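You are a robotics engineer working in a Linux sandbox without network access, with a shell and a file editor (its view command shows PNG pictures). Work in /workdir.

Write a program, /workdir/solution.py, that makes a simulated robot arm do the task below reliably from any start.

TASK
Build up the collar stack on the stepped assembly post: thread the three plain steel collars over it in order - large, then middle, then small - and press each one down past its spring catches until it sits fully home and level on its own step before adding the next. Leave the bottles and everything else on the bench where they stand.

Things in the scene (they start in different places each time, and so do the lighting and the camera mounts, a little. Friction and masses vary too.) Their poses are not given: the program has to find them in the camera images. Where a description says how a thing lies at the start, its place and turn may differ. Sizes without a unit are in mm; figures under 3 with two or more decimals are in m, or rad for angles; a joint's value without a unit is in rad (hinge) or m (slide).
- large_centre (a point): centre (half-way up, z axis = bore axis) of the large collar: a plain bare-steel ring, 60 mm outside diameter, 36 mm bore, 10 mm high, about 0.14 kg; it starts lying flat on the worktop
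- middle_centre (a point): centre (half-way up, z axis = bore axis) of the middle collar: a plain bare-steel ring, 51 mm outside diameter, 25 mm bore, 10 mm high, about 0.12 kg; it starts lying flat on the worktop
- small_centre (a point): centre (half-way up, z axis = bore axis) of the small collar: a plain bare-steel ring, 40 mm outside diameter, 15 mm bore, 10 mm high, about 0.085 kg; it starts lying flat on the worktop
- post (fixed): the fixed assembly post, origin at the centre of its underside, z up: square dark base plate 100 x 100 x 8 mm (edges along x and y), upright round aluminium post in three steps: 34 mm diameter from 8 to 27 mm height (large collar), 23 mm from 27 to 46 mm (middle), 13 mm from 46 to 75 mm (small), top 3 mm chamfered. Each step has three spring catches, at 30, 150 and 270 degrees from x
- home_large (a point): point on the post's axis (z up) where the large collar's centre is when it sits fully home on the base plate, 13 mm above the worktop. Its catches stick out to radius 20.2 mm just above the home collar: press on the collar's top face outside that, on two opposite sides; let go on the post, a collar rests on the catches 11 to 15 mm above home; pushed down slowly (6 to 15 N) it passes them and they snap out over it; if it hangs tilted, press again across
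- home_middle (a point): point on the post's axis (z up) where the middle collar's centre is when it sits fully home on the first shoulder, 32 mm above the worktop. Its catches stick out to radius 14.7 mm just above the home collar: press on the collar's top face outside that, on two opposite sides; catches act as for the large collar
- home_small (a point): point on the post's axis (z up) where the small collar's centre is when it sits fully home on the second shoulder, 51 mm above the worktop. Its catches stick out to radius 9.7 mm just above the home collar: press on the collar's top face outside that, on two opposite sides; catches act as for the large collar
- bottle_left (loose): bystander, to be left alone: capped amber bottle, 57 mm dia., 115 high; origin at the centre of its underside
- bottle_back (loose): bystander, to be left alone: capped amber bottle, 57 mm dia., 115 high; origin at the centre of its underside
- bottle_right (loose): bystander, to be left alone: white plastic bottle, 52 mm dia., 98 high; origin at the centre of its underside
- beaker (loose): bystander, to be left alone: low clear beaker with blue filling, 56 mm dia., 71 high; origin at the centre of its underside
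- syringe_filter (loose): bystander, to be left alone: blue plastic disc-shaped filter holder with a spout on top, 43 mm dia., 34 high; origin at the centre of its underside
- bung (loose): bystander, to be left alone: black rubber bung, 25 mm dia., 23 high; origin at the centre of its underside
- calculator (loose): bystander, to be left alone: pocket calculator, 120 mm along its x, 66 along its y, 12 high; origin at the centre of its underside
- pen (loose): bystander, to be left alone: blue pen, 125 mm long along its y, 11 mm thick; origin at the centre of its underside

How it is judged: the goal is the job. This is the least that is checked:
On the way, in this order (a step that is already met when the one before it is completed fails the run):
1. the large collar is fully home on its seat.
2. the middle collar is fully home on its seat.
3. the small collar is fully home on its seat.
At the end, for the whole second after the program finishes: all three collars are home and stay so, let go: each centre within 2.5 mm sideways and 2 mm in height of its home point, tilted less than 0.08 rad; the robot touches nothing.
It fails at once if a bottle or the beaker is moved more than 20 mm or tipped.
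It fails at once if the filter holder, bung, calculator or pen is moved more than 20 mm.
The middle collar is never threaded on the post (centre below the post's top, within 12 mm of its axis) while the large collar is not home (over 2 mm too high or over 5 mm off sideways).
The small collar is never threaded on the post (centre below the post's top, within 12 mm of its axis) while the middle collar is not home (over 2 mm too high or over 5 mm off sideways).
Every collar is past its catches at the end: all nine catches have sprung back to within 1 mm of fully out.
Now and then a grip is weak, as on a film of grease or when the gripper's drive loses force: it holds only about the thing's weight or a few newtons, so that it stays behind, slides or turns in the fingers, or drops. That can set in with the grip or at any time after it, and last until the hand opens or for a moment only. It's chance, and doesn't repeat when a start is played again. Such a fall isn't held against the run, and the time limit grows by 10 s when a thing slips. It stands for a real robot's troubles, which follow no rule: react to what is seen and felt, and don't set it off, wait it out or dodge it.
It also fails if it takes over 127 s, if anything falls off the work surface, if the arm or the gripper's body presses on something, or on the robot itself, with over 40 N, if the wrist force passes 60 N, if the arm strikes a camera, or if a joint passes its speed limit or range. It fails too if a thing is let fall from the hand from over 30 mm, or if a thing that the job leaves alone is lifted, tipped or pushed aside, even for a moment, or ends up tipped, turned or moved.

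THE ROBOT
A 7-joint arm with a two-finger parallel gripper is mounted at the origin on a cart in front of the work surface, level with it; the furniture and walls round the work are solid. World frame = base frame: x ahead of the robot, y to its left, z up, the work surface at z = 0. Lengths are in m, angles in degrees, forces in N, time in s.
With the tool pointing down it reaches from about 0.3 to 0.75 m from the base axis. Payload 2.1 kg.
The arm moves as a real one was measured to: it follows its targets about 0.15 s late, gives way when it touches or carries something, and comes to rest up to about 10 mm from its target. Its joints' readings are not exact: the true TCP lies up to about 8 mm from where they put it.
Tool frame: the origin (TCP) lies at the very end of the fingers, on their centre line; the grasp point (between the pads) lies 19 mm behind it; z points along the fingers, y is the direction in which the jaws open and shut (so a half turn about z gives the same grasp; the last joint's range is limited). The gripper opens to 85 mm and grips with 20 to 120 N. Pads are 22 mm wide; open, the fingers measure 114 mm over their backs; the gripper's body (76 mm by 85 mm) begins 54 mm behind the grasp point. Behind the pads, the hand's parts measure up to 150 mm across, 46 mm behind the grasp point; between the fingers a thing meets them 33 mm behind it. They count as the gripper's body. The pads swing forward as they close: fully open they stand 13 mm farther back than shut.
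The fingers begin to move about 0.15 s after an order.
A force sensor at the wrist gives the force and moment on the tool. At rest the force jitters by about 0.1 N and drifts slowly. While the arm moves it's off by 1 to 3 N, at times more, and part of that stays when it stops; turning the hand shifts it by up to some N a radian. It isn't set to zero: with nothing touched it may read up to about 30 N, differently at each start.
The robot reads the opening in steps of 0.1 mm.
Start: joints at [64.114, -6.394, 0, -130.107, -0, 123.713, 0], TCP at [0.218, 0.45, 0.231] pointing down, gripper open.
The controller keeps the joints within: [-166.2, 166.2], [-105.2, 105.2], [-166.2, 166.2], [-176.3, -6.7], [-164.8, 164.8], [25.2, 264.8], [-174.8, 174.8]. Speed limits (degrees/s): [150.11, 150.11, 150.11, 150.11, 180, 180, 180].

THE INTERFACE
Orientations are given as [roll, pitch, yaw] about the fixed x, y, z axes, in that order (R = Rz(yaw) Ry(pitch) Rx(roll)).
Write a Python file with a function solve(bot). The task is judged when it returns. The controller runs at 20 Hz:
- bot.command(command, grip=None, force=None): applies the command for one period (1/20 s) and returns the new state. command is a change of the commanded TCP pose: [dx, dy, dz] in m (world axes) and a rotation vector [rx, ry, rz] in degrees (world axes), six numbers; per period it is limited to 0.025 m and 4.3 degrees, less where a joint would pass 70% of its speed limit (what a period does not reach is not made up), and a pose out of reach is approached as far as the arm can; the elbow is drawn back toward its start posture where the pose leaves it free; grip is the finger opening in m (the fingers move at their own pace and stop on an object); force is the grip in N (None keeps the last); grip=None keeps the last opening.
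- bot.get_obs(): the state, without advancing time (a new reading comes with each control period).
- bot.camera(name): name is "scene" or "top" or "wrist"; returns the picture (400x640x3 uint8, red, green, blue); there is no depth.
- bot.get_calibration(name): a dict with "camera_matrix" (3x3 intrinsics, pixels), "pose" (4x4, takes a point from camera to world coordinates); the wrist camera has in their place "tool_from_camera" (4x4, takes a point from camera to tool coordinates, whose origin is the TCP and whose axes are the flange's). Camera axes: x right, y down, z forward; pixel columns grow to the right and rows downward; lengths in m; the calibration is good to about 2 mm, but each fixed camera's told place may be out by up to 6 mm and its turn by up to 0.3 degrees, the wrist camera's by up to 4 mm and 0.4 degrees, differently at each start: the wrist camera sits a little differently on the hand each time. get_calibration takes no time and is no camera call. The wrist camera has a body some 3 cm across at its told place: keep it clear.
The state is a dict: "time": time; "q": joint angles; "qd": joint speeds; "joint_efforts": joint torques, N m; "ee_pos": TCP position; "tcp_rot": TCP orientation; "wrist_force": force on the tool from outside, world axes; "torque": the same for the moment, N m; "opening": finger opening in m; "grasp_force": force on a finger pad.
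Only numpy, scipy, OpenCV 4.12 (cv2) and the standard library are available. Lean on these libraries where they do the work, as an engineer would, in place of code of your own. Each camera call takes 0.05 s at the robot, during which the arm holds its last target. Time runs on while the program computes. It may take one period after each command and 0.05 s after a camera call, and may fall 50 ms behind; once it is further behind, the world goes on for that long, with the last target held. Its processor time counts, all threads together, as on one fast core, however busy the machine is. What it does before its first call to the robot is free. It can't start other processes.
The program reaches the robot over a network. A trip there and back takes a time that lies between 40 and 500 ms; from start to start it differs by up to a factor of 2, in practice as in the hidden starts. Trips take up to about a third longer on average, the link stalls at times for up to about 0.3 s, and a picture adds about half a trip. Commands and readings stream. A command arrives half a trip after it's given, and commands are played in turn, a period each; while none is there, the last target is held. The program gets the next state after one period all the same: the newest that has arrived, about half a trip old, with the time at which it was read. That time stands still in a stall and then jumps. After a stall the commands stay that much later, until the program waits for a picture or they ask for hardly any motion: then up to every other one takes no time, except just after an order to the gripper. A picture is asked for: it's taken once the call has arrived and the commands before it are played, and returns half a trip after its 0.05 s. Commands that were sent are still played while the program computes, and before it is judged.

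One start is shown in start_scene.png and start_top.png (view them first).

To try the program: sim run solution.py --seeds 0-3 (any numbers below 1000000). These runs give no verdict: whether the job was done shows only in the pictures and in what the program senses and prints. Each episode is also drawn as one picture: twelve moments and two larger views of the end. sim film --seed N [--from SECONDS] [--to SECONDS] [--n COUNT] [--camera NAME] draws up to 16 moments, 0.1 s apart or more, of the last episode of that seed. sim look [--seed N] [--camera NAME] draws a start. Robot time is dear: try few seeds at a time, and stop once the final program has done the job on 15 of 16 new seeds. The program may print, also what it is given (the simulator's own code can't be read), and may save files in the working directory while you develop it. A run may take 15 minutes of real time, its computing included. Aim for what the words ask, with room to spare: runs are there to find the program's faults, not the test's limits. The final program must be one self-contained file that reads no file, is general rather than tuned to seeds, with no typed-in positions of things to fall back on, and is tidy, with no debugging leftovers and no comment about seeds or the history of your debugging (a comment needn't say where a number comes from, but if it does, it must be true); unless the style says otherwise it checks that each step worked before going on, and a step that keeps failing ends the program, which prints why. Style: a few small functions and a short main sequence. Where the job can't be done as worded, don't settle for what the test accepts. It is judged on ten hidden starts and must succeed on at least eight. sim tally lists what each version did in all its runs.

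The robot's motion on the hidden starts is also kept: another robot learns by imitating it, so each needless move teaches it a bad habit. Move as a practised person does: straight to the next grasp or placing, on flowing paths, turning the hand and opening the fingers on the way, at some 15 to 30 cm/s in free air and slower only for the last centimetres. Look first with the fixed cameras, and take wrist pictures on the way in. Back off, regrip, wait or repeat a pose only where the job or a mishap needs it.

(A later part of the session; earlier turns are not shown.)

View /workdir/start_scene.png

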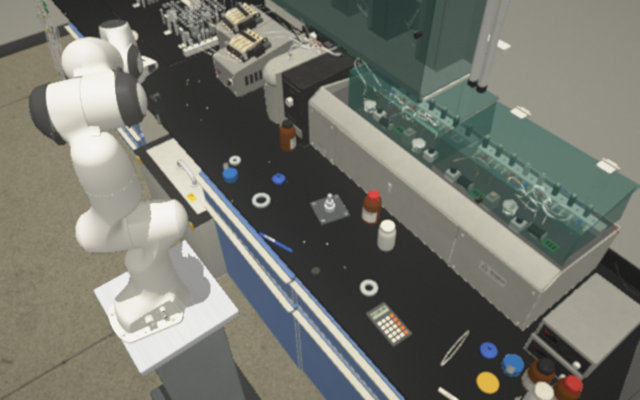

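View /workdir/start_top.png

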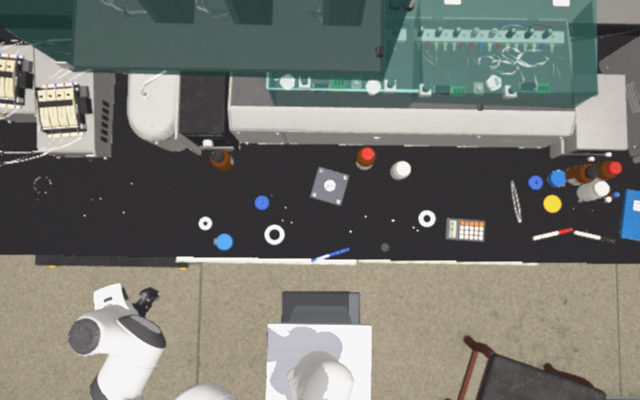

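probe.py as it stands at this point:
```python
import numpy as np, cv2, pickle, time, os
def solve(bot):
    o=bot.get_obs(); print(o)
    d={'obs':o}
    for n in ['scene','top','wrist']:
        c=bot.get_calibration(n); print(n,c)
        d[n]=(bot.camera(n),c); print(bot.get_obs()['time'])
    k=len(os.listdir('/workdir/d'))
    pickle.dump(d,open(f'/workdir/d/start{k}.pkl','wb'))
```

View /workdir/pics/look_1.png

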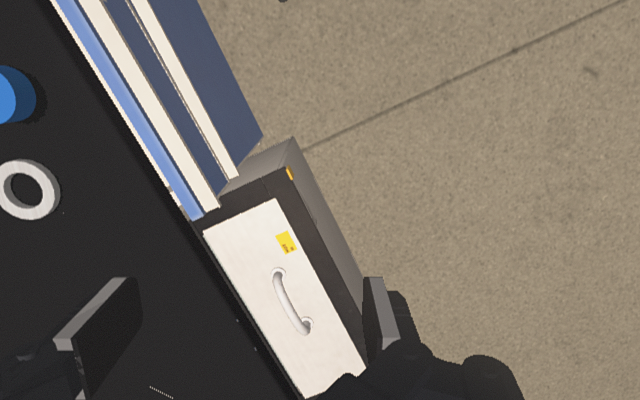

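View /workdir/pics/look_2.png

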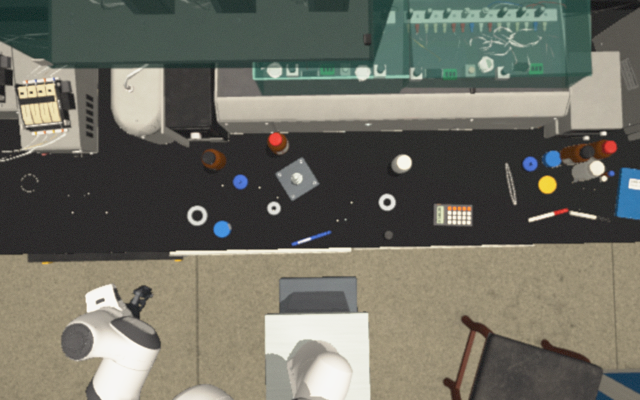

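```bash
cd /workdir; sed -i 's/; print(o)//; s/; print(n,c)//' probe.py; sim run probe.py --seeds 1-11 | grep -v peaks | tr '\n' ' '; cat > mont.py <<'E'
import pickle,cv2,numpy as np,glob
ims=[]
for k in range(12):
    d=pickle.load(open(f'd/start{k}.pkl','rb'))
    im,c=d['top'];K=c['camera_matrix'];T=np.linalg.inv(c['pose'])
    s=0.0015
    ys,xs=np.meshgrid(np.arange(0.55,-0.6,-s),np.arange(0.78,0.28,-s))
    P=np.stack([xs,ys,0*xs,1+0*xs],-1)@T.T
    uv=P[...,:3]@K.T;uv=(uv[...,:2]/uv[...,2:]).astype('f4')
    ims.append(cv2.remap(im,uv[...,0],uv[...,1],cv2.INTER_CUBIC)[...,::-1])
for j in range(2):
  cv2.imwrite(f'm{j}.png',np.vstack([np.hstack(ims[6*j+2*i:6*j+2*i+2]) for i in range(3)]))
E
python3 mont.py
```

View /workdir/m0.png

View /workdir/m1.png

```text
seed 1: ran (2.68 s)   printed:     0.325     0.75     1.1833 seed 2: ran (2.46 s)   printed:     0.2917     0.675     1.05 seed 3: ran (2.54 s)   printed:     0.3     0.6667     1.1083 seed 4: ran (2.67 s)   printed:     0.3333     0.8417     1.2583 seed 5: ran (2.54 s)   printed:     0.4083     0.7917     1.1417 seed 6: ran (2.98 s)   printed:     0.3333     0.9083     1.525 seed 7: ran (2.76 s)   printed:     0.4083     0.85     1.275 seed 8: ran (2.87 s)   printed:     0.375     0.8833     1.4333 seed 9: ran (2.98 s)   printed:     0.425     0.975     1.5 seed 10: ran (2.97 s)   printed:     0.3583     0.9083     1.5083 seed 11: ran (2.91 s)   printed:     0.35     0.8917     1.4167 11 run
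```

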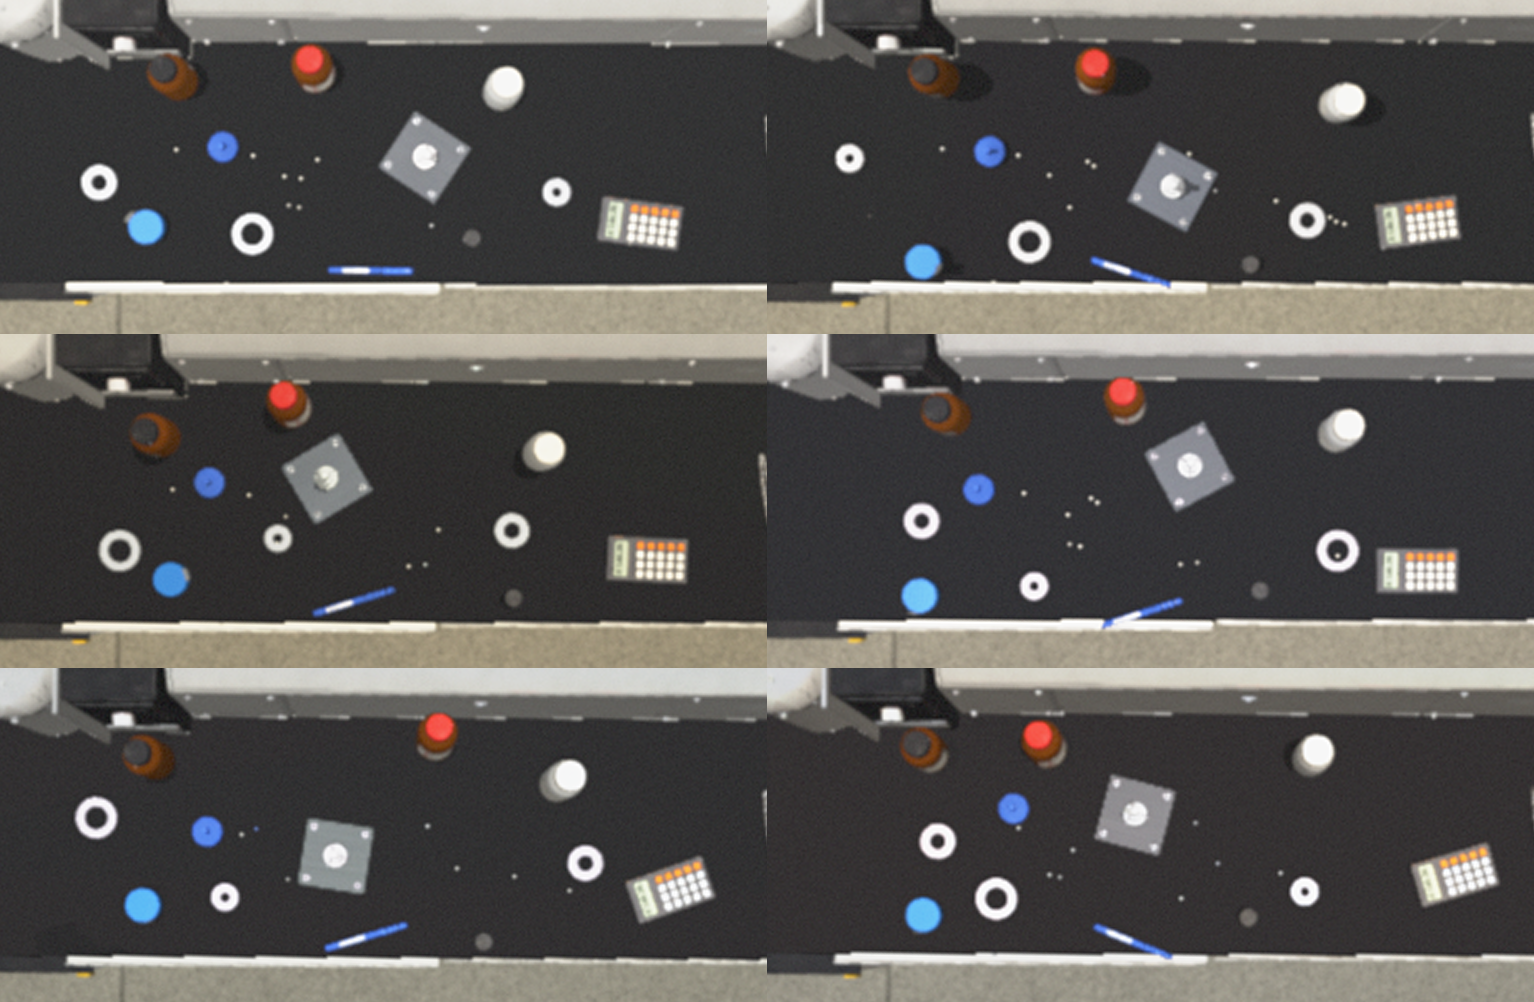

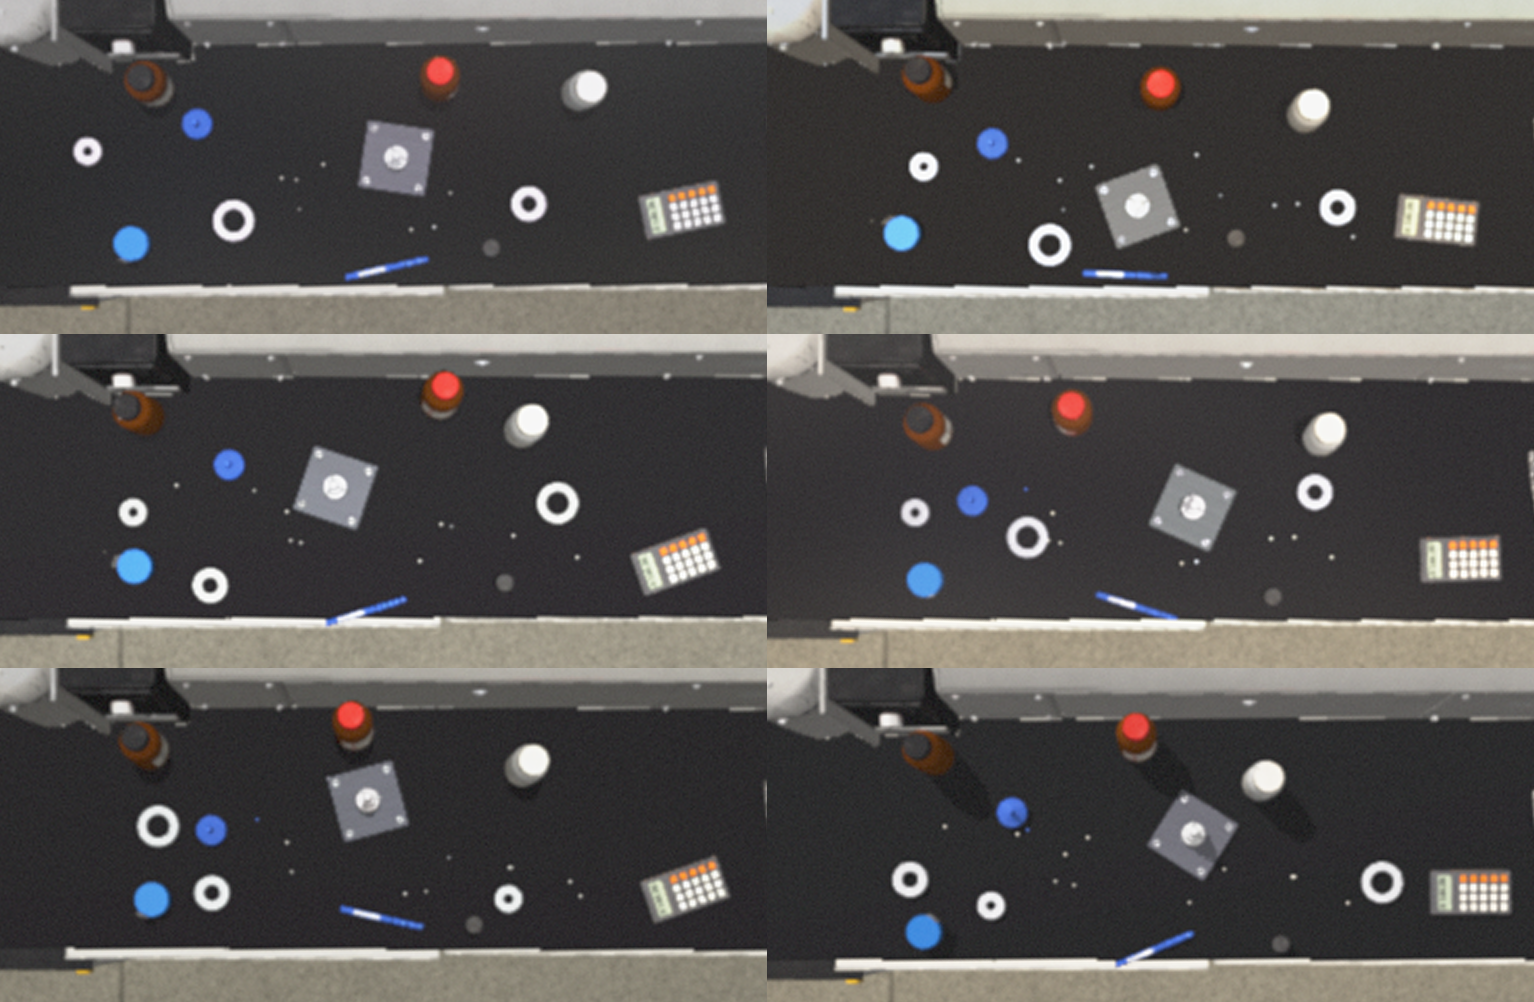

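```bash
cd /workdir; cat > exp1.py <<'E'
import numpy as np, cv2, pickle
from scipy.spatial.transform import Rotation as Rot
def solve(bot):
    o=bot.get_obs(); log=[]; pics=[]
    S={'p':o['ee_pos'].copy(),'yaw':o['tcp_rot'][2]}
    cal=bot.get_calibration('wrist')
    def step(p,yaw,**k):
        o=bot.command(list(p-S['p'])+[0,0,yaw-S['yaw']],**k); S['p']=p.copy();S['yaw']=yaw
        log.append((p.copy(),yaw,o)); return o
    def move(p,yaw,T,**k):
        p0=S['p'];y0=S['yaw'];n=int(T*20);p=np.array(p,float)
        for i in range(1,n+1):
            s=i/n;s=s*s*(3-2*s); step(p0+(p-p0)*s,y0+(yaw-y0)*s,**k)
    def wait(T,**k): move(S['p'],S['yaw'],T,**k)
    def pic():
        im=bot.camera('wrist'); pics.append((im,bot.get_obs(),len(log)))
    pic()
    R=np.array([0.429,0.172]);P=np.array([0.545,-0.087])
    move([*R,0.13],0,2); pic(); wait(1); pic()
    move([*R,0.07],0,0.8,grip=0.078); pic();wait(1); pic()
    for ax in range(3):
        for s in (1,-1):
            q=S['p'].copy();q[ax]+=s*0.008; move(q,0,1.2); wait(.4)
    move([*R,0.02],0,0.8); wait(.5); pic()
    f0=log[-1][2]['wrist_force']
    for i in range(100):
        o=step(S['p']-[0,0,0.0005],0)
        if o['wrist_force'][2]-f0[2]>8: break
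    wait(.8); pic()
    move(S['p']+[0,0,0.012],0,1); wait(.5);pic()
    wait(1.2,grip=0.0,force=60); pic()
    move([*R,0.11],0,1); pic()
    move([P[0]-0.04,P[1]+0.04,0.11],0,1.4); wait(.5);pic()
    move([*P,0.11],0,.6); wait(.5);pic()
    move([*P,0.09],0,.6); wait(.5);pic()
    pickle.dump((log,pics,cal),open('/workdir/d/exp1.pkl','wb'))
E
sim run exp1.py --seeds 0; cat > an1.py <<'E'
import pickle,numpy as np,cv2
np.set_printoptions(precision=2,suppress=True,linewidth=200)
log,pics,cal=pickle.load(open('d/exp1.pkl','rb'))
for i,(p,y,o) in enumerate(log):
    if i%3==0: print(i,round(o['time'],2),p*1e3,(o['ee_pos']-p)*1e3,np.array([o['tcp_rot'][0]%360-180,o['tcp_rot'][1],o['tcp_rot'][2]-y]),o['wrist_force'],round(o['opening']*1e3,1),round(o['grasp_force']))
for im,o,i in pics: print(i,o['time'],o['ee_pos']*1e3)
ims=[p[0][...,::-1] for p in pics]
ims=[ims[i] for i in (0,2,4,5,6,8,9,10,11,12)]+[0*ims[0]]*2
cv2.imwrite('m0.png',np.vstack([np.hstack(ims[3*i:3*i+3]) for i in range(4)]))
E
python3 an1.py; python3 -c "import matplotlib"
```

View /workdir/m0.png

```text
seed 0: ran (35.47 s)
  peaks (forces smoothed over 0.04 s; joint_speed as a share of its limit): {'wrist_N': 21.1, 'joint_speed': 0.21}
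seed 0 drawn, picture: /workdir/pics/film_13_0.png
1 run
0 0.33 [218.52 449.02 231.07] [-0.36  0.52  0.2 ] [-0.    0.02  0.12] [  3.76   7.37 -12.29] 85.4 0
3 0.46 [224.04 441.76 228.42] [-5.9   7.75  2.81] [-0.    0.02  1.8 ] [  3.79   7.26 -12.25] 85.4 0
6 0.64 [235.25 427.01 223.04] [-17.11  22.57   8.25] [-0.    0.01  5.21] [  3.74   7.32 -12.25] 85.4 0
9 0.77 [251.08 406.17 215.44] [-32.31  42.5   15.28] [0.01 0.09 9.91] [  2.67   7.71 -11.59] 85.4 0
12 0.94 [270.48 380.65 206.12] [-42.91  57.36  18.73] [ 0.1   0.83 14.01] [  2.84   7.26 -12.62] 85.4 0
15 1.06 [292.36 351.84 195.62] [-53.69  72.35  22.68] [ 0.17  1.66 17.97] [  3.55   8.48 -12.41] 85.4 0
18 1.24 [315.67 321.17 184.42] [-55.34  75.37  23.22] [ 0.33  2.24 19.05] [  3.36   8.3  -12.55] 85.4 0
21 1.39 [339.33 290.02 173.06] [-58.69  78.84  25.09] [ 0.39  2.34 20.18] [  4.24   8.26 -12.58] 85.4 0
24 1.51 [362.28 259.81 162.04] [-64.26  85.18  27.9 ] [ 0.32  2.32 21.96] [  5.14   7.61 -12.77] 85.4 0
27 1.68 [383.45 231.95 151.87] [-58.47  76.06  25.04] [ 0.21  2.19 20.17] [  4.7    6.93 -12.98] 85.4 0
30 1.85 [401.78 207.83 143.07] [-52.5   64.79  23.38] [ 0.24  1.89 17.83] [  5.75   6.34 -13.  ] 85.4 0
33 1.96 [416.19 188.86 136.15] [-52.56  61.83  25.03] [ 0.36  1.61 17.25] [  6.03   5.38 -12.47] 85.4 0
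36 2.13 [425.62 176.45 131.62] [-40.07  42.7   20.33] [ 0.44  1.29 12.78] [  4.95   6.08 -11.72] 85.4 0
39 2.3 [429. 172. 130.] [-27.4   23.97  11.94] [0.21 1.1  8.49] [  5.59   6.33 -12.06] 85.4 0
42 2.89 [429. 172. 130.] [-5.32 -3.69  1.07] [-0.38  0.77  1.07] [  5.34   5.66 -12.31] 85.4 0
45 3.01 [429. 172. 130.] [-5.29 -3.59  1.1 ] [-0.38  0.77  1.01] [  5.42   5.75 -12.3 ] 85.4 0
48 3.18 [429. 172. 130.] [-5.42 -3.2   1.14] [-0.38  0.76  1.02] [  5.46   5.67 -12.55] 85.4 0
51 3.29 [429. 172. 130.] [-5.61 -2.78  1.13] [-0.4   0.76  1.04] [  5.43   5.84 -12.38] 85.4 0
54 3.48 [429. 172. 130.] [-5.52 -2.87  1.24] [-0.43  0.73  1.03] [  5.45   5.81 -12.28] 85.4 0
57 3.63 [429. 172. 130.] [-5.38 -3.13  1.3 ] [-0.47  0.71  1.02] [  5.28   5.78 -12.52] 85.4 0
60 4.19 [429.   172.   129.33] [-5.14 -3.42  2.23] [-0.58  0.63  1.03] [  5.35   5.8  -12.39] 85.4 0
63 4.34 [429.   172.   120.63] [-5.13 -3.49 10.9 ] [-0.59  0.63  1.02] [  5.4    5.85 -12.37] 85.4 0
66 4.51 [429.  172.  105.6] [-5.11 -3.47 25.97] [-0.59  0.62  1.03] [  5.42   5.81 -12.38] 85.4 0
69 4.63 [429.   172.    88.98] [-5.2  -3.64 41.18] [-0.67  0.68  1.03] [  5.46   5.88 -12.08] 78.1 0
72 4.78 [429.   172.    75.54] [-4.75 -3.87 46.74] [-0.83  0.75  0.97] [  5.33   5.43 -11.72] 77.9 0
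75 4.91 [429. 172.  70.] [-5.3  -4.11 38.8 ] [-0.97  0.86  0.79] [  6.01   5.54 -11.92] 77.9 0
78 5.51 [429. 172.  70.] [-3.61 -3.61 -0.49] [-1.15  0.79  0.14] [  5.48   5.66 -12.19] 77.9 0
81 5.67 [429. 172.  70.] [-3.5  -3.63 -0.48] [-1.14  0.77  0.14] [  5.49   5.73 -12.17] 77.9 0
84 5.78 [429. 172.  70.] [-3.52 -3.59 -0.48] [-1.14  0.77  0.14] [  5.47   5.62 -12.26] 77.9 0
87 5.97 [429. 172.  70.] [-3.59 -3.44 -0.5 ] [-1.12  0.78  0.15] [  5.52   5.65 -12.21] 77.9 0
90 6.12 [429. 172.  70.] [-3.58 -3.38 -0.51] [-1.09  0.79  0.14] [  5.45   5.76 -12.38] 77.9 0
93 6.27 [429. 172.  70.] [-3.64 -3.31 -0.56] [-1.06  0.8   0.13] [  5.44   5.6  -12.35] 77.9 0
96 6.85 [429.04 172.    70.  ] [-3.77 -3.09 -0.64] [-0.98  0.84  0.11] [  5.57   5.74 -12.29] 77.9 0
99 6.97 [429.59 172.    70.  ] [-4.29 -3.1  -0.63] [-0.97  0.84  0.11] [  5.48   5.8  -12.33] 77.9 0
102 7.17 [430.64 172.    70.  ] [-5.36 -3.05 -0.62] [-0.97  0.83  0.11] [  5.4    5.84 -12.35] 77.9 0
105 7.32 [432.01 172.    70.  ] [-6.69 -3.   -0.63] [-0.95  0.83  0.11] [  5.52   5.79 -12.36] 77.9 0
108 7.47 [433.5 172.   70. ] [-7.88 -3.12 -0.53] [-0.93  0.8   0.07] [  5.39   5.76 -12.39] 77.9 0
111 7.62 [434.93 172.    70.  ] [-8.42 -3.14 -0.04] [-0.88  0.74  0.02] [  5.48   5.8  -12.44] 77.9 0
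114 7.77 [436.1 172.   70. ] [-8.26 -3.08  0.74] [-0.82  0.62 -0.05] [  5.42   5.88 -12.38] 77.9 0
117 7.91 [436.84 172.    70.  ] [-7.78 -3.08  1.43] [-0.76  0.53 -0.11] [  5.41   6.03 -12.21] 77.9 0
120 8.07 [437. 172.  70.] [-6.68 -3.05  2.14] [-0.7   0.42 -0.18] [  5.36   5.94 -12.32] 77.9 0
123 8.21 [437. 172.  70.] [-5.76 -3.02  2.49] [-0.66  0.36 -0.22] [  5.23   5.87 -12.19] 77.9 0
126 8.33 [437. 172.  70.] [-5.22 -2.99  2.41] [-0.65  0.36 -0.25] [  5.42   5.44 -12.27] 77.9 0
129 8.5 [436.84 172.    70.  ] [-4.79 -2.89  2.18] [-0.65  0.37 -0.25] [  5.45   5.76 -12.31] 77.9 0
132 8.67 [436.1 172.   70. ] [-4.05 -2.8   2.12] [-0.63  0.38 -0.25] [  5.36   5.61 -12.37] 77.9 0
135 8.82 [434.93 172.    70.  ] [-2.92 -2.75  2.11] [-0.62  0.39 -0.25] [  5.3    5.74 -12.43] 77.9 0
138 8.97 [433.5 172.   70. ] [-1.48 -2.64  2.12] [-0.6   0.39 -0.25] [  5.38   5.52 -12.26] 77.9 0
141 9.11 [432.01 172.    70.  ] [-0.15 -2.35  2.09] [-0.59  0.4  -0.21] [  5.24   5.59 -12.3 ] 77.9 0
144 9.26 [430.64 172.    70.  ] [ 1.04 -1.91  2.1 ] [-0.58  0.41 -0.16] [  5.38   5.62 -12.25] 77.9 0
147 9.42 [429.59 172.    70.  ] [ 1.87 -1.4   2.08] [-0.57  0.41 -0.1 ] [  5.51   5.67 -12.22] 77.9 0
150 9.57 [429.04 172.    70.  ] [ 1.35 -1.26  1.48] [-0.59  0.51 -0.05] [  5.64   5.56 -12.23] 77.9 0
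153 9.71 [429. 172.  70.] [ 0.2  -1.25  0.81] [-0.62  0.62  0.01] [  5.44   5.6  -12.43] 77.9 0
156 9.87 [429. 172.  70.] [-0.79 -1.21  0.24] [-0.65  0.71  0.05] [  5.49   5.62 -12.34] 77.9 0
159 9.98 [429. 172.  70.] [-1.12 -1.16  0.07] [-0.65  0.73  0.07] [  5.44   5.7  -12.31] 77.9 0
162 10.12 [429.   172.34  70.  ] [-1.18 -1.49  0.02] [-0.64  0.74  0.06] [  5.65   5.57 -12.28] 77.9 0
165 10.3 [429.   173.25  70.  ] [-1.15 -2.4   0.04] [-0.64  0.74  0.06] [  5.56   5.54 -12.17] 77.9 0
168 10.46 [429.   174.53  70.  ] [-1.2  -3.65  0.02] [-0.63  0.75  0.06] [  5.56   5.58 -12.23] 77.9 0
171 10.61 [429. 176.  70.] [-1.31 -4.81  0.04] [-0.62  0.75  0.1 ] [  5.58   5.44 -12.29] 77.9 0
174 10.78 [429.   177.47  70.  ] [-1.69 -5.33  0.02] [-0.61  0.76  0.21] [  5.39   5.48 -12.17] 77.9 0
177 10.9 [429.   178.75  70.  ] [-2.05 -5.73  0.02] [-0.6   0.76  0.33] [  5.72   5.59 -12.27] 77.9 0
180 11.07 [429.   179.66  70.  ] [-2.63 -5.25 -0.  ] [-0.58  0.77  0.5 ] [  5.5    5.69 -12.56] 77.9 0
183 11.22 [429. 180.  70.] [-3.07 -4.55  0.  ] [-0.57  0.78  0.64] [  5.27   5.83 -12.74] 77.9 0
186 11.37 [429. 180.  70.] [-3.46 -3.59  0.  ] [-0.56  0.78  0.76] [  5.32   5.59 -12.43] 77.9 0
189 11.5 [429. 180.  70.] [-3.7  -2.99  0.  ] [-0.56  0.78  0.84] [  5.43   5.68 -12.66] 77.9 0
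192 11.67 [429.   179.96  70.  ] [-3.83 -2.66  0.  ] [-0.55  0.78  0.87] [  5.43   5.61 -12.31] 77.9 0
195 11.78 [429.   179.41  70.  ] [-3.83 -2.1  -0.  ] [-0.55  0.78  0.88] [  5.63   5.68 -12.41] 77.9 0
198 11.96 [429.   178.36  70.  ] [-3.84 -0.99 -0.  ] [-0.55  0.78  0.88] [  5.59   5.65 -12.43] 77.9 0
201 12.12 [429.   176.99  70.  ] [-3.8   0.21 -0.02] [-0.55  0.79  0.86] [  5.6    5.71 -12.43] 77.9 0
204 12.23 [429.  175.5  70. ] [-3.66  1.37 -0.01] [-0.55  0.79  0.82] [  5.52   5.84 -12.39] 77.9 0
207 12.42 [429.   174.07  70.  ] [-3.22  1.77 -0.01] [-0.55  0.78  0.68] [  5.21   6.05 -12.41] 77.9 0
210 12.57 [429.  172.9  70. ] [-2.77  1.8  -0.02] [-0.55  0.79  0.53] [  5.54   6.04 -12.36] 77.9 0
213 12.72 [429.   172.16  70.  ] [-2.29  1.44  0.  ] [-0.55  0.78  0.38] [  5.37   5.77 -12.51] 77.9 0
216 12.87 [429. 172.  70.] [-1.88  0.58  0.01] [-0.55  0.78  0.24] [  5.44   5.82 -12.35] 77.9 0
219 13.0 [429. 172.  70.] [-1.59 -0.22 -0.02] [-0.55  0.79  0.13] [  5.58   5.62 -12.31] 77.9 0
222 13.16 [429. 172.  70.] [-1.35 -0.78 -0.02] [-0.55  0.78  0.06] [  5.57   5.77 -12.26] 77.9 0
225 13.32 [429.   172.    70.16] [-1.31 -0.84 -0.17] [-0.55  0.78  0.05] [  5.57   5.75 -12.35] 77.9 0
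228 13.45 [429.  172.   70.9] [-1.32 -0.86 -0.91] [-0.55  0.78  0.05] [  5.43   5.84 -12.28] 77.9 0
231 13.62 [429.   172.    72.07] [-1.3  -0.88 -2.08] [-0.55  0.78  0.05] [  5.49   5.87 -12.31] 77.9 0
234 13.75 [429.  172.   73.5] [-1.29 -0.93 -3.52] [-0.55  0.79  0.04] [  5.41   5.81 -12.31] 77.9 0
237 13.93 [429.   172.    74.99] [-1.32 -0.89 -5.01] [-0.55  0.79  0.04] [  5.53   5.74 -12.25] 77.9 0
240 14.01 [429.   172.    76.36] [-1.33 -0.89 -6.38] [-0.55  0.79  0.04] [  5.45   5.83 -12.28] 77.9 0
243 14.2 [429.   172.    77.41] [-1.3  -0.88 -7.41] [-0.55  0.79  0.04] [  5.54   5.87 -12.36] 77.9 0
246 14.37 [429.   172.    77.96] [-1.13 -0.78 -7.61] [-0.53  0.75  0.04] [  5.39   5.81 -12.44] 77.9 0
249 14.53 [429. 172.  78.] [-0.45 -0.46 -6.31] [-0.46  0.6   0.04] [  5.5    5.83 -12.17] 77.9 0
252 14.63 [429. 172.  78.] [ 0.04 -0.26 -5.4 ] [-0.41  0.49  0.04] [  5.45   5.56 -12.47] 77.9 0
255 14.77 [429. 172.  78.] [ 0.33 -0.12 -4.82] [-0.38  0.43  0.04] [  5.51   5.81 -12.31] 77.9 0
258 14.95 [429.   172.    77.66] [ 0.37 -0.12 -4.39] [-0.38  0.42  0.04] [  5.41   5.73 -12.54] 77.9 0
261 15.11 [429.   172.    76.75] [ 0.37 -0.08 -3.47] [-0.37  0.42  0.04] [  5.5    5.8  -12.56] 77.9 0
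264 15.28 [429.   172.    75.47] [ 0.36 -0.08 -2.21] [-0.37  0.42  0.04] [  5.49   5.71 -12.49] 77.9 0
267 15.43 [429. 172.  74.] [ 0.35 -0.09 -0.75] [-0.37  0.42  0.04] [  5.49   5.71 -12.44] 77.9 0
270 15.56 [429.   172.    72.53] [ 0.38 -0.1   0.74] [-0.37  0.42  0.04] [  5.4    5.65 -12.46] 77.9 0
273 15.69 [429.   172.    71.25] [ 0.37 -0.11  2.02] [-0.37  0.42  0.04] [  5.38   5.7  -12.48] 77.9 0
276 15.87 [429.   172.    70.34] [-0.01 -0.27  2.67] [-0.38  0.46  0.04] [  5.51   5.9  -12.5 ] 77.9 0
279 16.02 [429. 172.  70.] [-0.83 -0.59  2.45] [-0.42  0.54  0.04] [  5.38   5.77 -12.4 ] 77.9 0
282 16.18 [429. 172.  70.] [-1.43 -0.83  2.06] [-0.44  0.6   0.04] [  5.45   5.81 -12.31] 77.9 0
285 16.3 [429. 172.  70.] [-1.79 -1.03  1.8 ] [-0.45  0.64  0.03] [  5.56   5.66 -12.4 ] 77.9 0
288 16.4 [429.   172.    69.44] [-2.   -1.07  2.25] [-0.46  0.66  0.03] [  5.31   5.7  -12.31] 77.9 0
291 16.58 [429.   172.    62.19] [-2.02 -1.09  9.47] [-0.46  0.66  0.03] [  5.48   5.81 -12.27] 77.9 0
294 16.74 [429.   172.    49.66] [-2.04 -1.06 22.  ] [-0.46  0.66  0.03] [  5.48   5.75 -12.29] 77.9 0
297 16.93 [429.   172.    35.82] [-2.71 -1.36 35.13] [-0.5   0.76  0.03] [  5.87   5.71 -12.  ] 77.9 0
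300 17.06 [429.   172.    24.61] [-4.35 -2.09 41.38] [-0.59  0.95  0.03] [  5.72   5.28 -11.38] 77.9 0
303 17.18 [429. 172.  20.] [-5.36 -2.62 36.71] [-0.64  1.02  0.03] [  5.35   5.86 -11.6 ] 77.9 0
306 17.37 [429. 172.  20.] [-6.12 -3.17 17.18] [-0.74  1.09  0.06] [  5.55   5.66 -12.8 ] 77.9 0
309 17.52 [429. 172.  20.] [-6.53 -3.48  4.92] [-0.76  1.05  0.07] [  5.65   6.28 -13.42] 77.9 0
312 17.67 [429. 172.  20.] [-6.24 -3.36  0.14] [-0.73  0.95  0.08] [  5.18   5.79 -12.8 ] 77.9 0
315 18.19 [429. 172.  19.] [-4.51 -2.62  1.99] [-0.66  0.78  0.09] [  5.39   5.75 -12.29] 77.9 0
318 18.31 [429.  172.   17.5] [-4.49 -2.6   3.51] [-0.66  0.78  0.08] [  5.4    5.71 -12.27] 77.9 0
321 18.49 [429. 172.  16.] [-4.48 -2.6   5.02] [-0.66  0.78  0.09] [  5.45   5.79 -12.28] 77.9 0
324 18.63 [429.  172.   14.5] [-4.53 -2.65  6.47] [-0.66  0.79  0.08] [  5.46   5.79 -12.46] 77.9 0
327 18.79 [429. 172.  13.] [-4.8  -2.72  7.53] [-0.68  0.83  0.08] [  5.53   5.79 -12.13] 77.9 0
330 18.93 [429.  172.   11.5] [-5.06 -2.88  7.77] [-0.7   0.87  0.08] [  5.64   5.84 -12.47] 77.9 0
333 19.1 [429. 172.  10.] [-5.25 -2.97  7.34] [-0.71  0.88  0.08] [  5.55   5.65 -12.24] 77.9 0
336 19.23 [429.  172.    8.5] [-5.33 -3.05  7.43] [-0.71  0.87  0.08] [  5.28   5.96 -12.12] 77.9 0
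339 19.37 [429. 172.   7.] [-5.42 -3.06  7.66] [-0.71  0.86  0.09] [  5.38   5.68 -12.51] 77.9 0
342 19.53 [429.  172.    5.5] [-5.48 -3.09  7.61] [-0.71  0.85  0.09] [  5.41   5.72 -12.25] 77.9 0
345 19.68 [429. 172.   4.] [-5.62 -3.16  7.71] [-0.71  0.84  0.09] [  5.49   5.89 -12.37] 77.9 0
348 19.84 [429.  172.    2.5] [-5.73 -3.23  7.56] [-0.71  0.84  0.09] [  5.38   5.66 -12.4 ] 77.9 0
351 19.98 [429. 172.   1.] [-5.88 -3.31  7.64] [-0.71  0.83  0.09] [  5.47   5.64 -12.19] 77.9 0
354 20.15 [429.  172.   -0.5] [-5.92 -3.34  7.55] [-0.71  0.82  0.1 ] [  5.6    5.61 -12.04] 77.9 0
357 20.26 [429. 172.  -2.] [-5.94 -3.34  7.99] [-0.71  0.82  0.1 ] [  5.56   5.76 -12.12] 77.9 0
360 20.41 [429.  172.   -3.5] [-5.89 -3.33  8.03] [-0.72  0.82  0.1 ] [  5.47   5.86 -12.17] 77.9 0
363 20.59 [429. 172.  -5.] [-5.87 -3.36  7.7 ] [-0.72  0.82  0.11] [  5.84   5.7  -12.33] 77.9 0
366 20.72 [429.  172.   -6.5] [-5.83 -3.37  7.99] [-0.73  0.82  0.11] [  5.51   5.66 -12.46] 77.9 0
369 20.88 [429. 172.  -8.] [-5.88 -3.39  7.87] [-0.73  0.83  0.11] [  5.63   5.6  -12.15] 77.9 0
372 21.04 [429.  172.   -9.5] [-5.89 -3.39  7.72] [-0.74  0.83  0.11] [  5.31   5.75 -12.21] 77.9 0
375 21.18 [429. 172. -11.] [-5.86 -3.42  7.82] [-0.74  0.83  0.11] [  5.5    5.8  -12.09] 77.9 0
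378 21.35 [429.  172.  -12.5] [-5.83 -3.42  7.68] [-0.75  0.83  0.12] [  5.45   5.77 -12.09] 77.9 0
381 21.49 [429. 172. -14.] [-5.81 -3.41  7.8 ] [-0.75  0.82  0.12] [ 3.81  5.5  -7.75] 77.9 3
384 21.62 [429.  172.  -15.5] [-5.75 -3.34  9.3 ] [-0.74  0.82  0.12] [ 2.87  4.53 -7.05] 77.9 2
387 21.79 [429. 172. -17.] [-5.77 -3.37 10.77] [-0.74  0.82  0.12] [ 2.89  4.69 -6.59] 77.9 3
390 21.93 [429.  172.  -18.5] [-5.78 -3.35 12.24] [-0.74  0.82  0.12] [ 2.76  4.52 -5.28] 77.9 3
393 22.1 [429. 172. -20.] [-5.83 -3.4  13.69] [-0.74  0.83  0.12] [ 2.57  4.44 -3.72] 78.1 4
396 22.15 [429. 172. -20.] [-5.85 -3.35 13.68] [-0.74  0.83  0.12] [ 2.46  4.46 -3.39] 78.1 4
399 22.38 [429. 172. -20.] [-5.87 -3.37 13.6 ] [-0.74  0.84  0.11] [ 1.74  4.03 -0.62] 78.1 6
402 22.52 [429. 172. -20.] [-5.88 -3.39 13.55] [-0.74  0.84  0.12] [1.25 3.89 0.55] 78.1 6
405 22.68 [429. 172. -20.] [-5.86 -3.35 13.58] [-0.73  0.83  0.12] [1.28 3.66 0.45] 78.1 6
408 22.82 [429. 172. -20.] [-5.86 -3.36 13.57] [-0.73  0.83  0.11] [1.29 3.94 0.38] 78.1 6
411 23.38 [429.   172.   -19.66] [-5.85 -3.38 13.24] [-0.73  0.84  0.12] [1.27 3.85 0.41] 78.1 6
414 23.5 [429.   172.   -18.13] [-5.83 -3.4  11.71] [-0.73  0.83  0.11] [1.34 3.78 0.45] 78.1 6
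417 23.61 [429.   172.   -15.78] [-5.85 -3.38  9.36] [-0.73  0.83  0.11] [1.27 3.83 0.45] 78.1 6
420 23.81 [429.  172.  -13.1] [-5.9  -3.37  6.65] [-0.73  0.84  0.12] [1.24 3.79 0.49] 78.1 6
423 23.98 [429.   172.   -10.59] [-5.87 -3.38  4.14] [-0.73  0.84  0.11] [1.25 3.72 0.45] 78.1 6
426 24.06 [429.   172.    -8.73] [-5.85 -3.37  2.31] [-0.73  0.84  0.11] [1.22 3.72 0.42] 78.1 6
429 24.06 [429. 172.  -8.] [-5.85 -3.37  1.58] [-0.73  0.84  0.11] [1.22 3.72 0.42] 78.1 6
432 24.43 [429. 172.  -8.] [-5.76 -3.33  1.65] [-0.73  0.82  0.11] [ 0.78  3.42 -1.15] 78.1 6
435 24.55 [429. 172.  -8.] [-5.74 -3.34  1.66] [-0.73  0.82  0.11] [ 0.96  3.43 -2.2 ] 78.1 5
438 24.71 [429. 172.  -8.] [-5.71 -3.34  1.69] [-0.73  0.82  0.11] [ 1.03  3.52 -3.46] 78.1 4
441 25.27 [429. 172.  -8.] [-5.71 -3.3   1.72] [-0.72  0.82  0.11] [ 1.04  3.59 -3.64] 78.1 4
444 25.42 [429. 172.  -8.] [-5.72 -3.33  1.71] [-0.73  0.82  0.11] [ 1.08  3.6  -3.67] 78.1 4
447 25.58 [429. 172.  -8.] [-5.4  -1.15  3.04] [-0.59  0.68  0.34] [-1.26  3.27 -0.79] 73.5 6
450 25.68 [429. 172.  -8.] [-5.23  5.3   6.56] [-0.26  0.34  0.94] [-4.24 10.29 10.38] 59.5 31
453 25.78 [429. 172.  -8.] [-4.56  5.12  7.3 ] [-0.21  0.27  0.87] [ 2.44  9.67 -5.58] 57.5 66
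456 26.03 [429. 172.  -8.] [-4.46  4.89  7.3 ] [-0.21  0.27  0.84] [ 2.98 10.12 -5.06] 57.5 66
459 26.16 [429. 172.  -8.] [-4.45  4.9   7.31] [-0.21  0.27  0.84] [ 2.94 10.08 -5.19] 57.5 66
462 26.31 [429. 172.  -8.] [-4.48  4.88  7.3 ] [-0.21  0.27  0.84] [ 2.98 10.07 -5.17] 57.5 66
465 26.89 [429.  172.   -4.7] [-4.46  4.86  3.99] [-0.21  0.27  0.84] [ 2.95 10.19 -5.08] 57.5 66
468 26.92 [429.   172.    10.44] [ -4.48   4.86 -11.16] [-0.21  0.27  0.84] [ 2.96 10.12 -5.13] 57.5 66
471 27.16 [429.   172.    33.54] [ -4.43   4.87 -34.23] [-0.21  0.27  0.84] [ 2.78 10.03 -5.24] 57.5 66
474 27.34 [429.   172.    59.82] [ -4.43   4.89 -60.51] [-0.21  0.26  0.84] [ 2.54  9.95 -5.23] 57.5 66
477 27.48 [429.   172.    84.51] [ -3.85   4.67 -84.93] [-0.19  0.22  0.79] [  4.7    6.72 -13.61] 57.5 64
480 27.62 [429.   172.   102.83] [  1.79   2.56 -97.95] [ 0.02 -0.31  0.28] [  5.31   5.41 -14.91] 57.5 64
483 27.75 [429. 172. 110.] [  6.69   3.18 -88.3 ] [ 0.16 -0.67  0.12] [  5.52   5.69 -14.39] 57.5 64
486 28.42 [431.43 165.   110.  ] [ 1.36  9.15 -3.06] [ 0.14 -0.5   0.1 ] [  5.07   5.62 -13.48] 57.5 64
489 28.42 [437.97 146.14 110.  ] [-5.18 28.01 -3.06] [ 0.14 -0.5   0.1 ] [  5.07   5.62 -13.48] 57.5 64
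492 28.8 [447.51 118.67 110.  ] [-15.67  55.06  -3.77] [ 0.1  -0.4   0.09] [  5.7    5.81 -14.01] 57.5 64
495 28.93 [458.91  85.8  110.  ] [-27.08  87.95  -3.78] [ 0.09 -0.4   0.1 ] [  5.65   5.89 -13.99] 57.5 64
498 29.1 [471.06  50.79 110.  ] [-36.87 116.72  -3.83] [ 0.09 -0.39 -0.39] [  5.66   7.52 -13.65] 57.5 64
501 29.27 [482.84  16.85 110.  ] [-39.41 124.19  -3.88] [ 0.06 -0.39 -0.9 ] [  5.05   6.31 -13.62] 57.5 64
504 29.41 [493.13 -12.78 110.  ] [-41.5  124.9   -3.86] [ 0.03 -0.4  -1.15] [  4.95   5.15 -12.7 ] 57.5 64
507 29.57 [500.79 -34.87 110.  ] [-38.8  108.07  -2.18] [ 0.03 -0.65 -1.25] [  4.68   5.93 -14.5 ] 57.5 64
510 29.73 [504.72 -46.18 110.  ] [-31.47  83.98   0.69] [-0.03 -1.14 -1.22] [  4.85   5.95 -14.42] 57.5 64
513 29.86 [505. -47. 110.] [-22.15  54.6    1.33] [-0.28 -1.3  -1.1 ] [  5.63   6.12 -14.12] 57.5 64
516 30.02 [505. -47. 110.] [-11.98  24.15   0.67] [-0.7  -1.28 -0.86] [  5.65   5.18 -14.31] 57.5 64
519 30.15 [505. -47. 110.] [-5.43  6.32 -0.17] [-0.9  -1.16 -0.69] [  5.09   4.88 -13.55] 57.5 64
522 30.9 [505.79 -47.79 110.  ] [-1.6  -0.62 -1.84] [-0.86 -0.81 -0.28] [  5.52   5.68 -13.81] 57.5 64
525 31.03 [515.37 -57.37 110.  ] [-11.15   9.05  -1.83] [-0.85 -0.81 -0.27] [  5.44   5.71 -13.88] 57.5 64
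528 31.2 [529.95 -71.95 110.  ] [-25.72  23.71  -1.84] [-0.85 -0.81 -0.26] [  5.48   5.89 -13.84] 57.5 64
531 31.31 [542.04 -84.04 110.  ] [-36.4   34.17  -1.01] [-0.86 -0.91 -0.32] [  5.15   6.91 -14.44] 57.5 64
534 31.48 [545. -87. 110.] [-29.83  25.05   1.78] [-1.05 -1.23 -0.4 ] [  4.77   6.48 -13.2 ] 57.5 64
537 31.64 [545. -87. 110.] [-14.55   7.07   2.6 ] [-1.21 -1.36 -0.51] [  5.4    6.03 -13.28] 57.5 64
540 31.78 [545. -87. 110.] [-4.24 -3.26  0.4 ] [-1.29 -1.14 -0.52] [  6.54   5.24 -13.83] 57.5 64
543 31.82 [545. -87. 110.] [-2.84 -4.13 -0.36] [-1.29 -1.06 -0.5 ] [  6.52   5.14 -13.78] 57.5 64
546 32.58 [545.   -87.   106.88] [-0.42 -1.46  0.42] [-0.97 -0.69 -0.25] [  5.5    5.83 -13.9 ] 57.5 64
549 32.76 [545. -87. 100.] [-0.39 -1.47  7.31] [-0.97 -0.69 -0.25] [  5.46   5.71 -13.84] 57.5 64
552 32.87 [545.   -87.    93.12] [-0.4  -1.37 14.14] [-0.96 -0.69 -0.25] [  5.57   5.67 -13.9 ] 57.5 64
555 33.03 [545. -87.  90.] [-1.19 -1.05 15.26] [-0.88 -0.49 -0.25] [  5.47   5.76 -13.43] 57.5 64
558 33.22 [545. -87.  90.] [-4.82 -0.53  6.58] [-0.75  0.4  -0.25] [  6.33   6.14 -13.91] 57.5 64
561 33.35 [545. -87.  90.] [-7.16 -0.2   1.16] [-0.67  0.97 -0.25] [  6.09   5.46 -14.05] 57.5 64
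564 33.51 [545. -87.  90.] [-7.85  0.11 -0.77] [-0.59  1.15 -0.25] [  5.44   5.87 -14.  ] 57.5 64
0 0.2667 [218.18 449.54 231.26]
40 2.7417 [423.46 167.77 131.03]
60 4.15 [423.84 168.6  131.54]
76 5.3667 [424.71 168.29  69.42]
96 6.8 [425.31 168.93  69.39]
314 18.075 [424.51 169.41  21.02]
410 23.275 [423.16 168.65  -6.42]
440 25.1833 [423.32 168.67  -6.27]
464 26.775 [424.57 176.85  -0.7 ]
484 28.3583 [433.28 174.35 107.19]
522 30.85 [504.18 -48.37 108.16]
544 32.4583 [544.56 -88.63 107.3 ]
566 34.05 [537.99 -86.47  89.66]
Traceback (most recent call last):
  File "<string>", line 1, in <module>
    import matplotlib
ModuleNotFoundError: No module named 'matplotlib'
```

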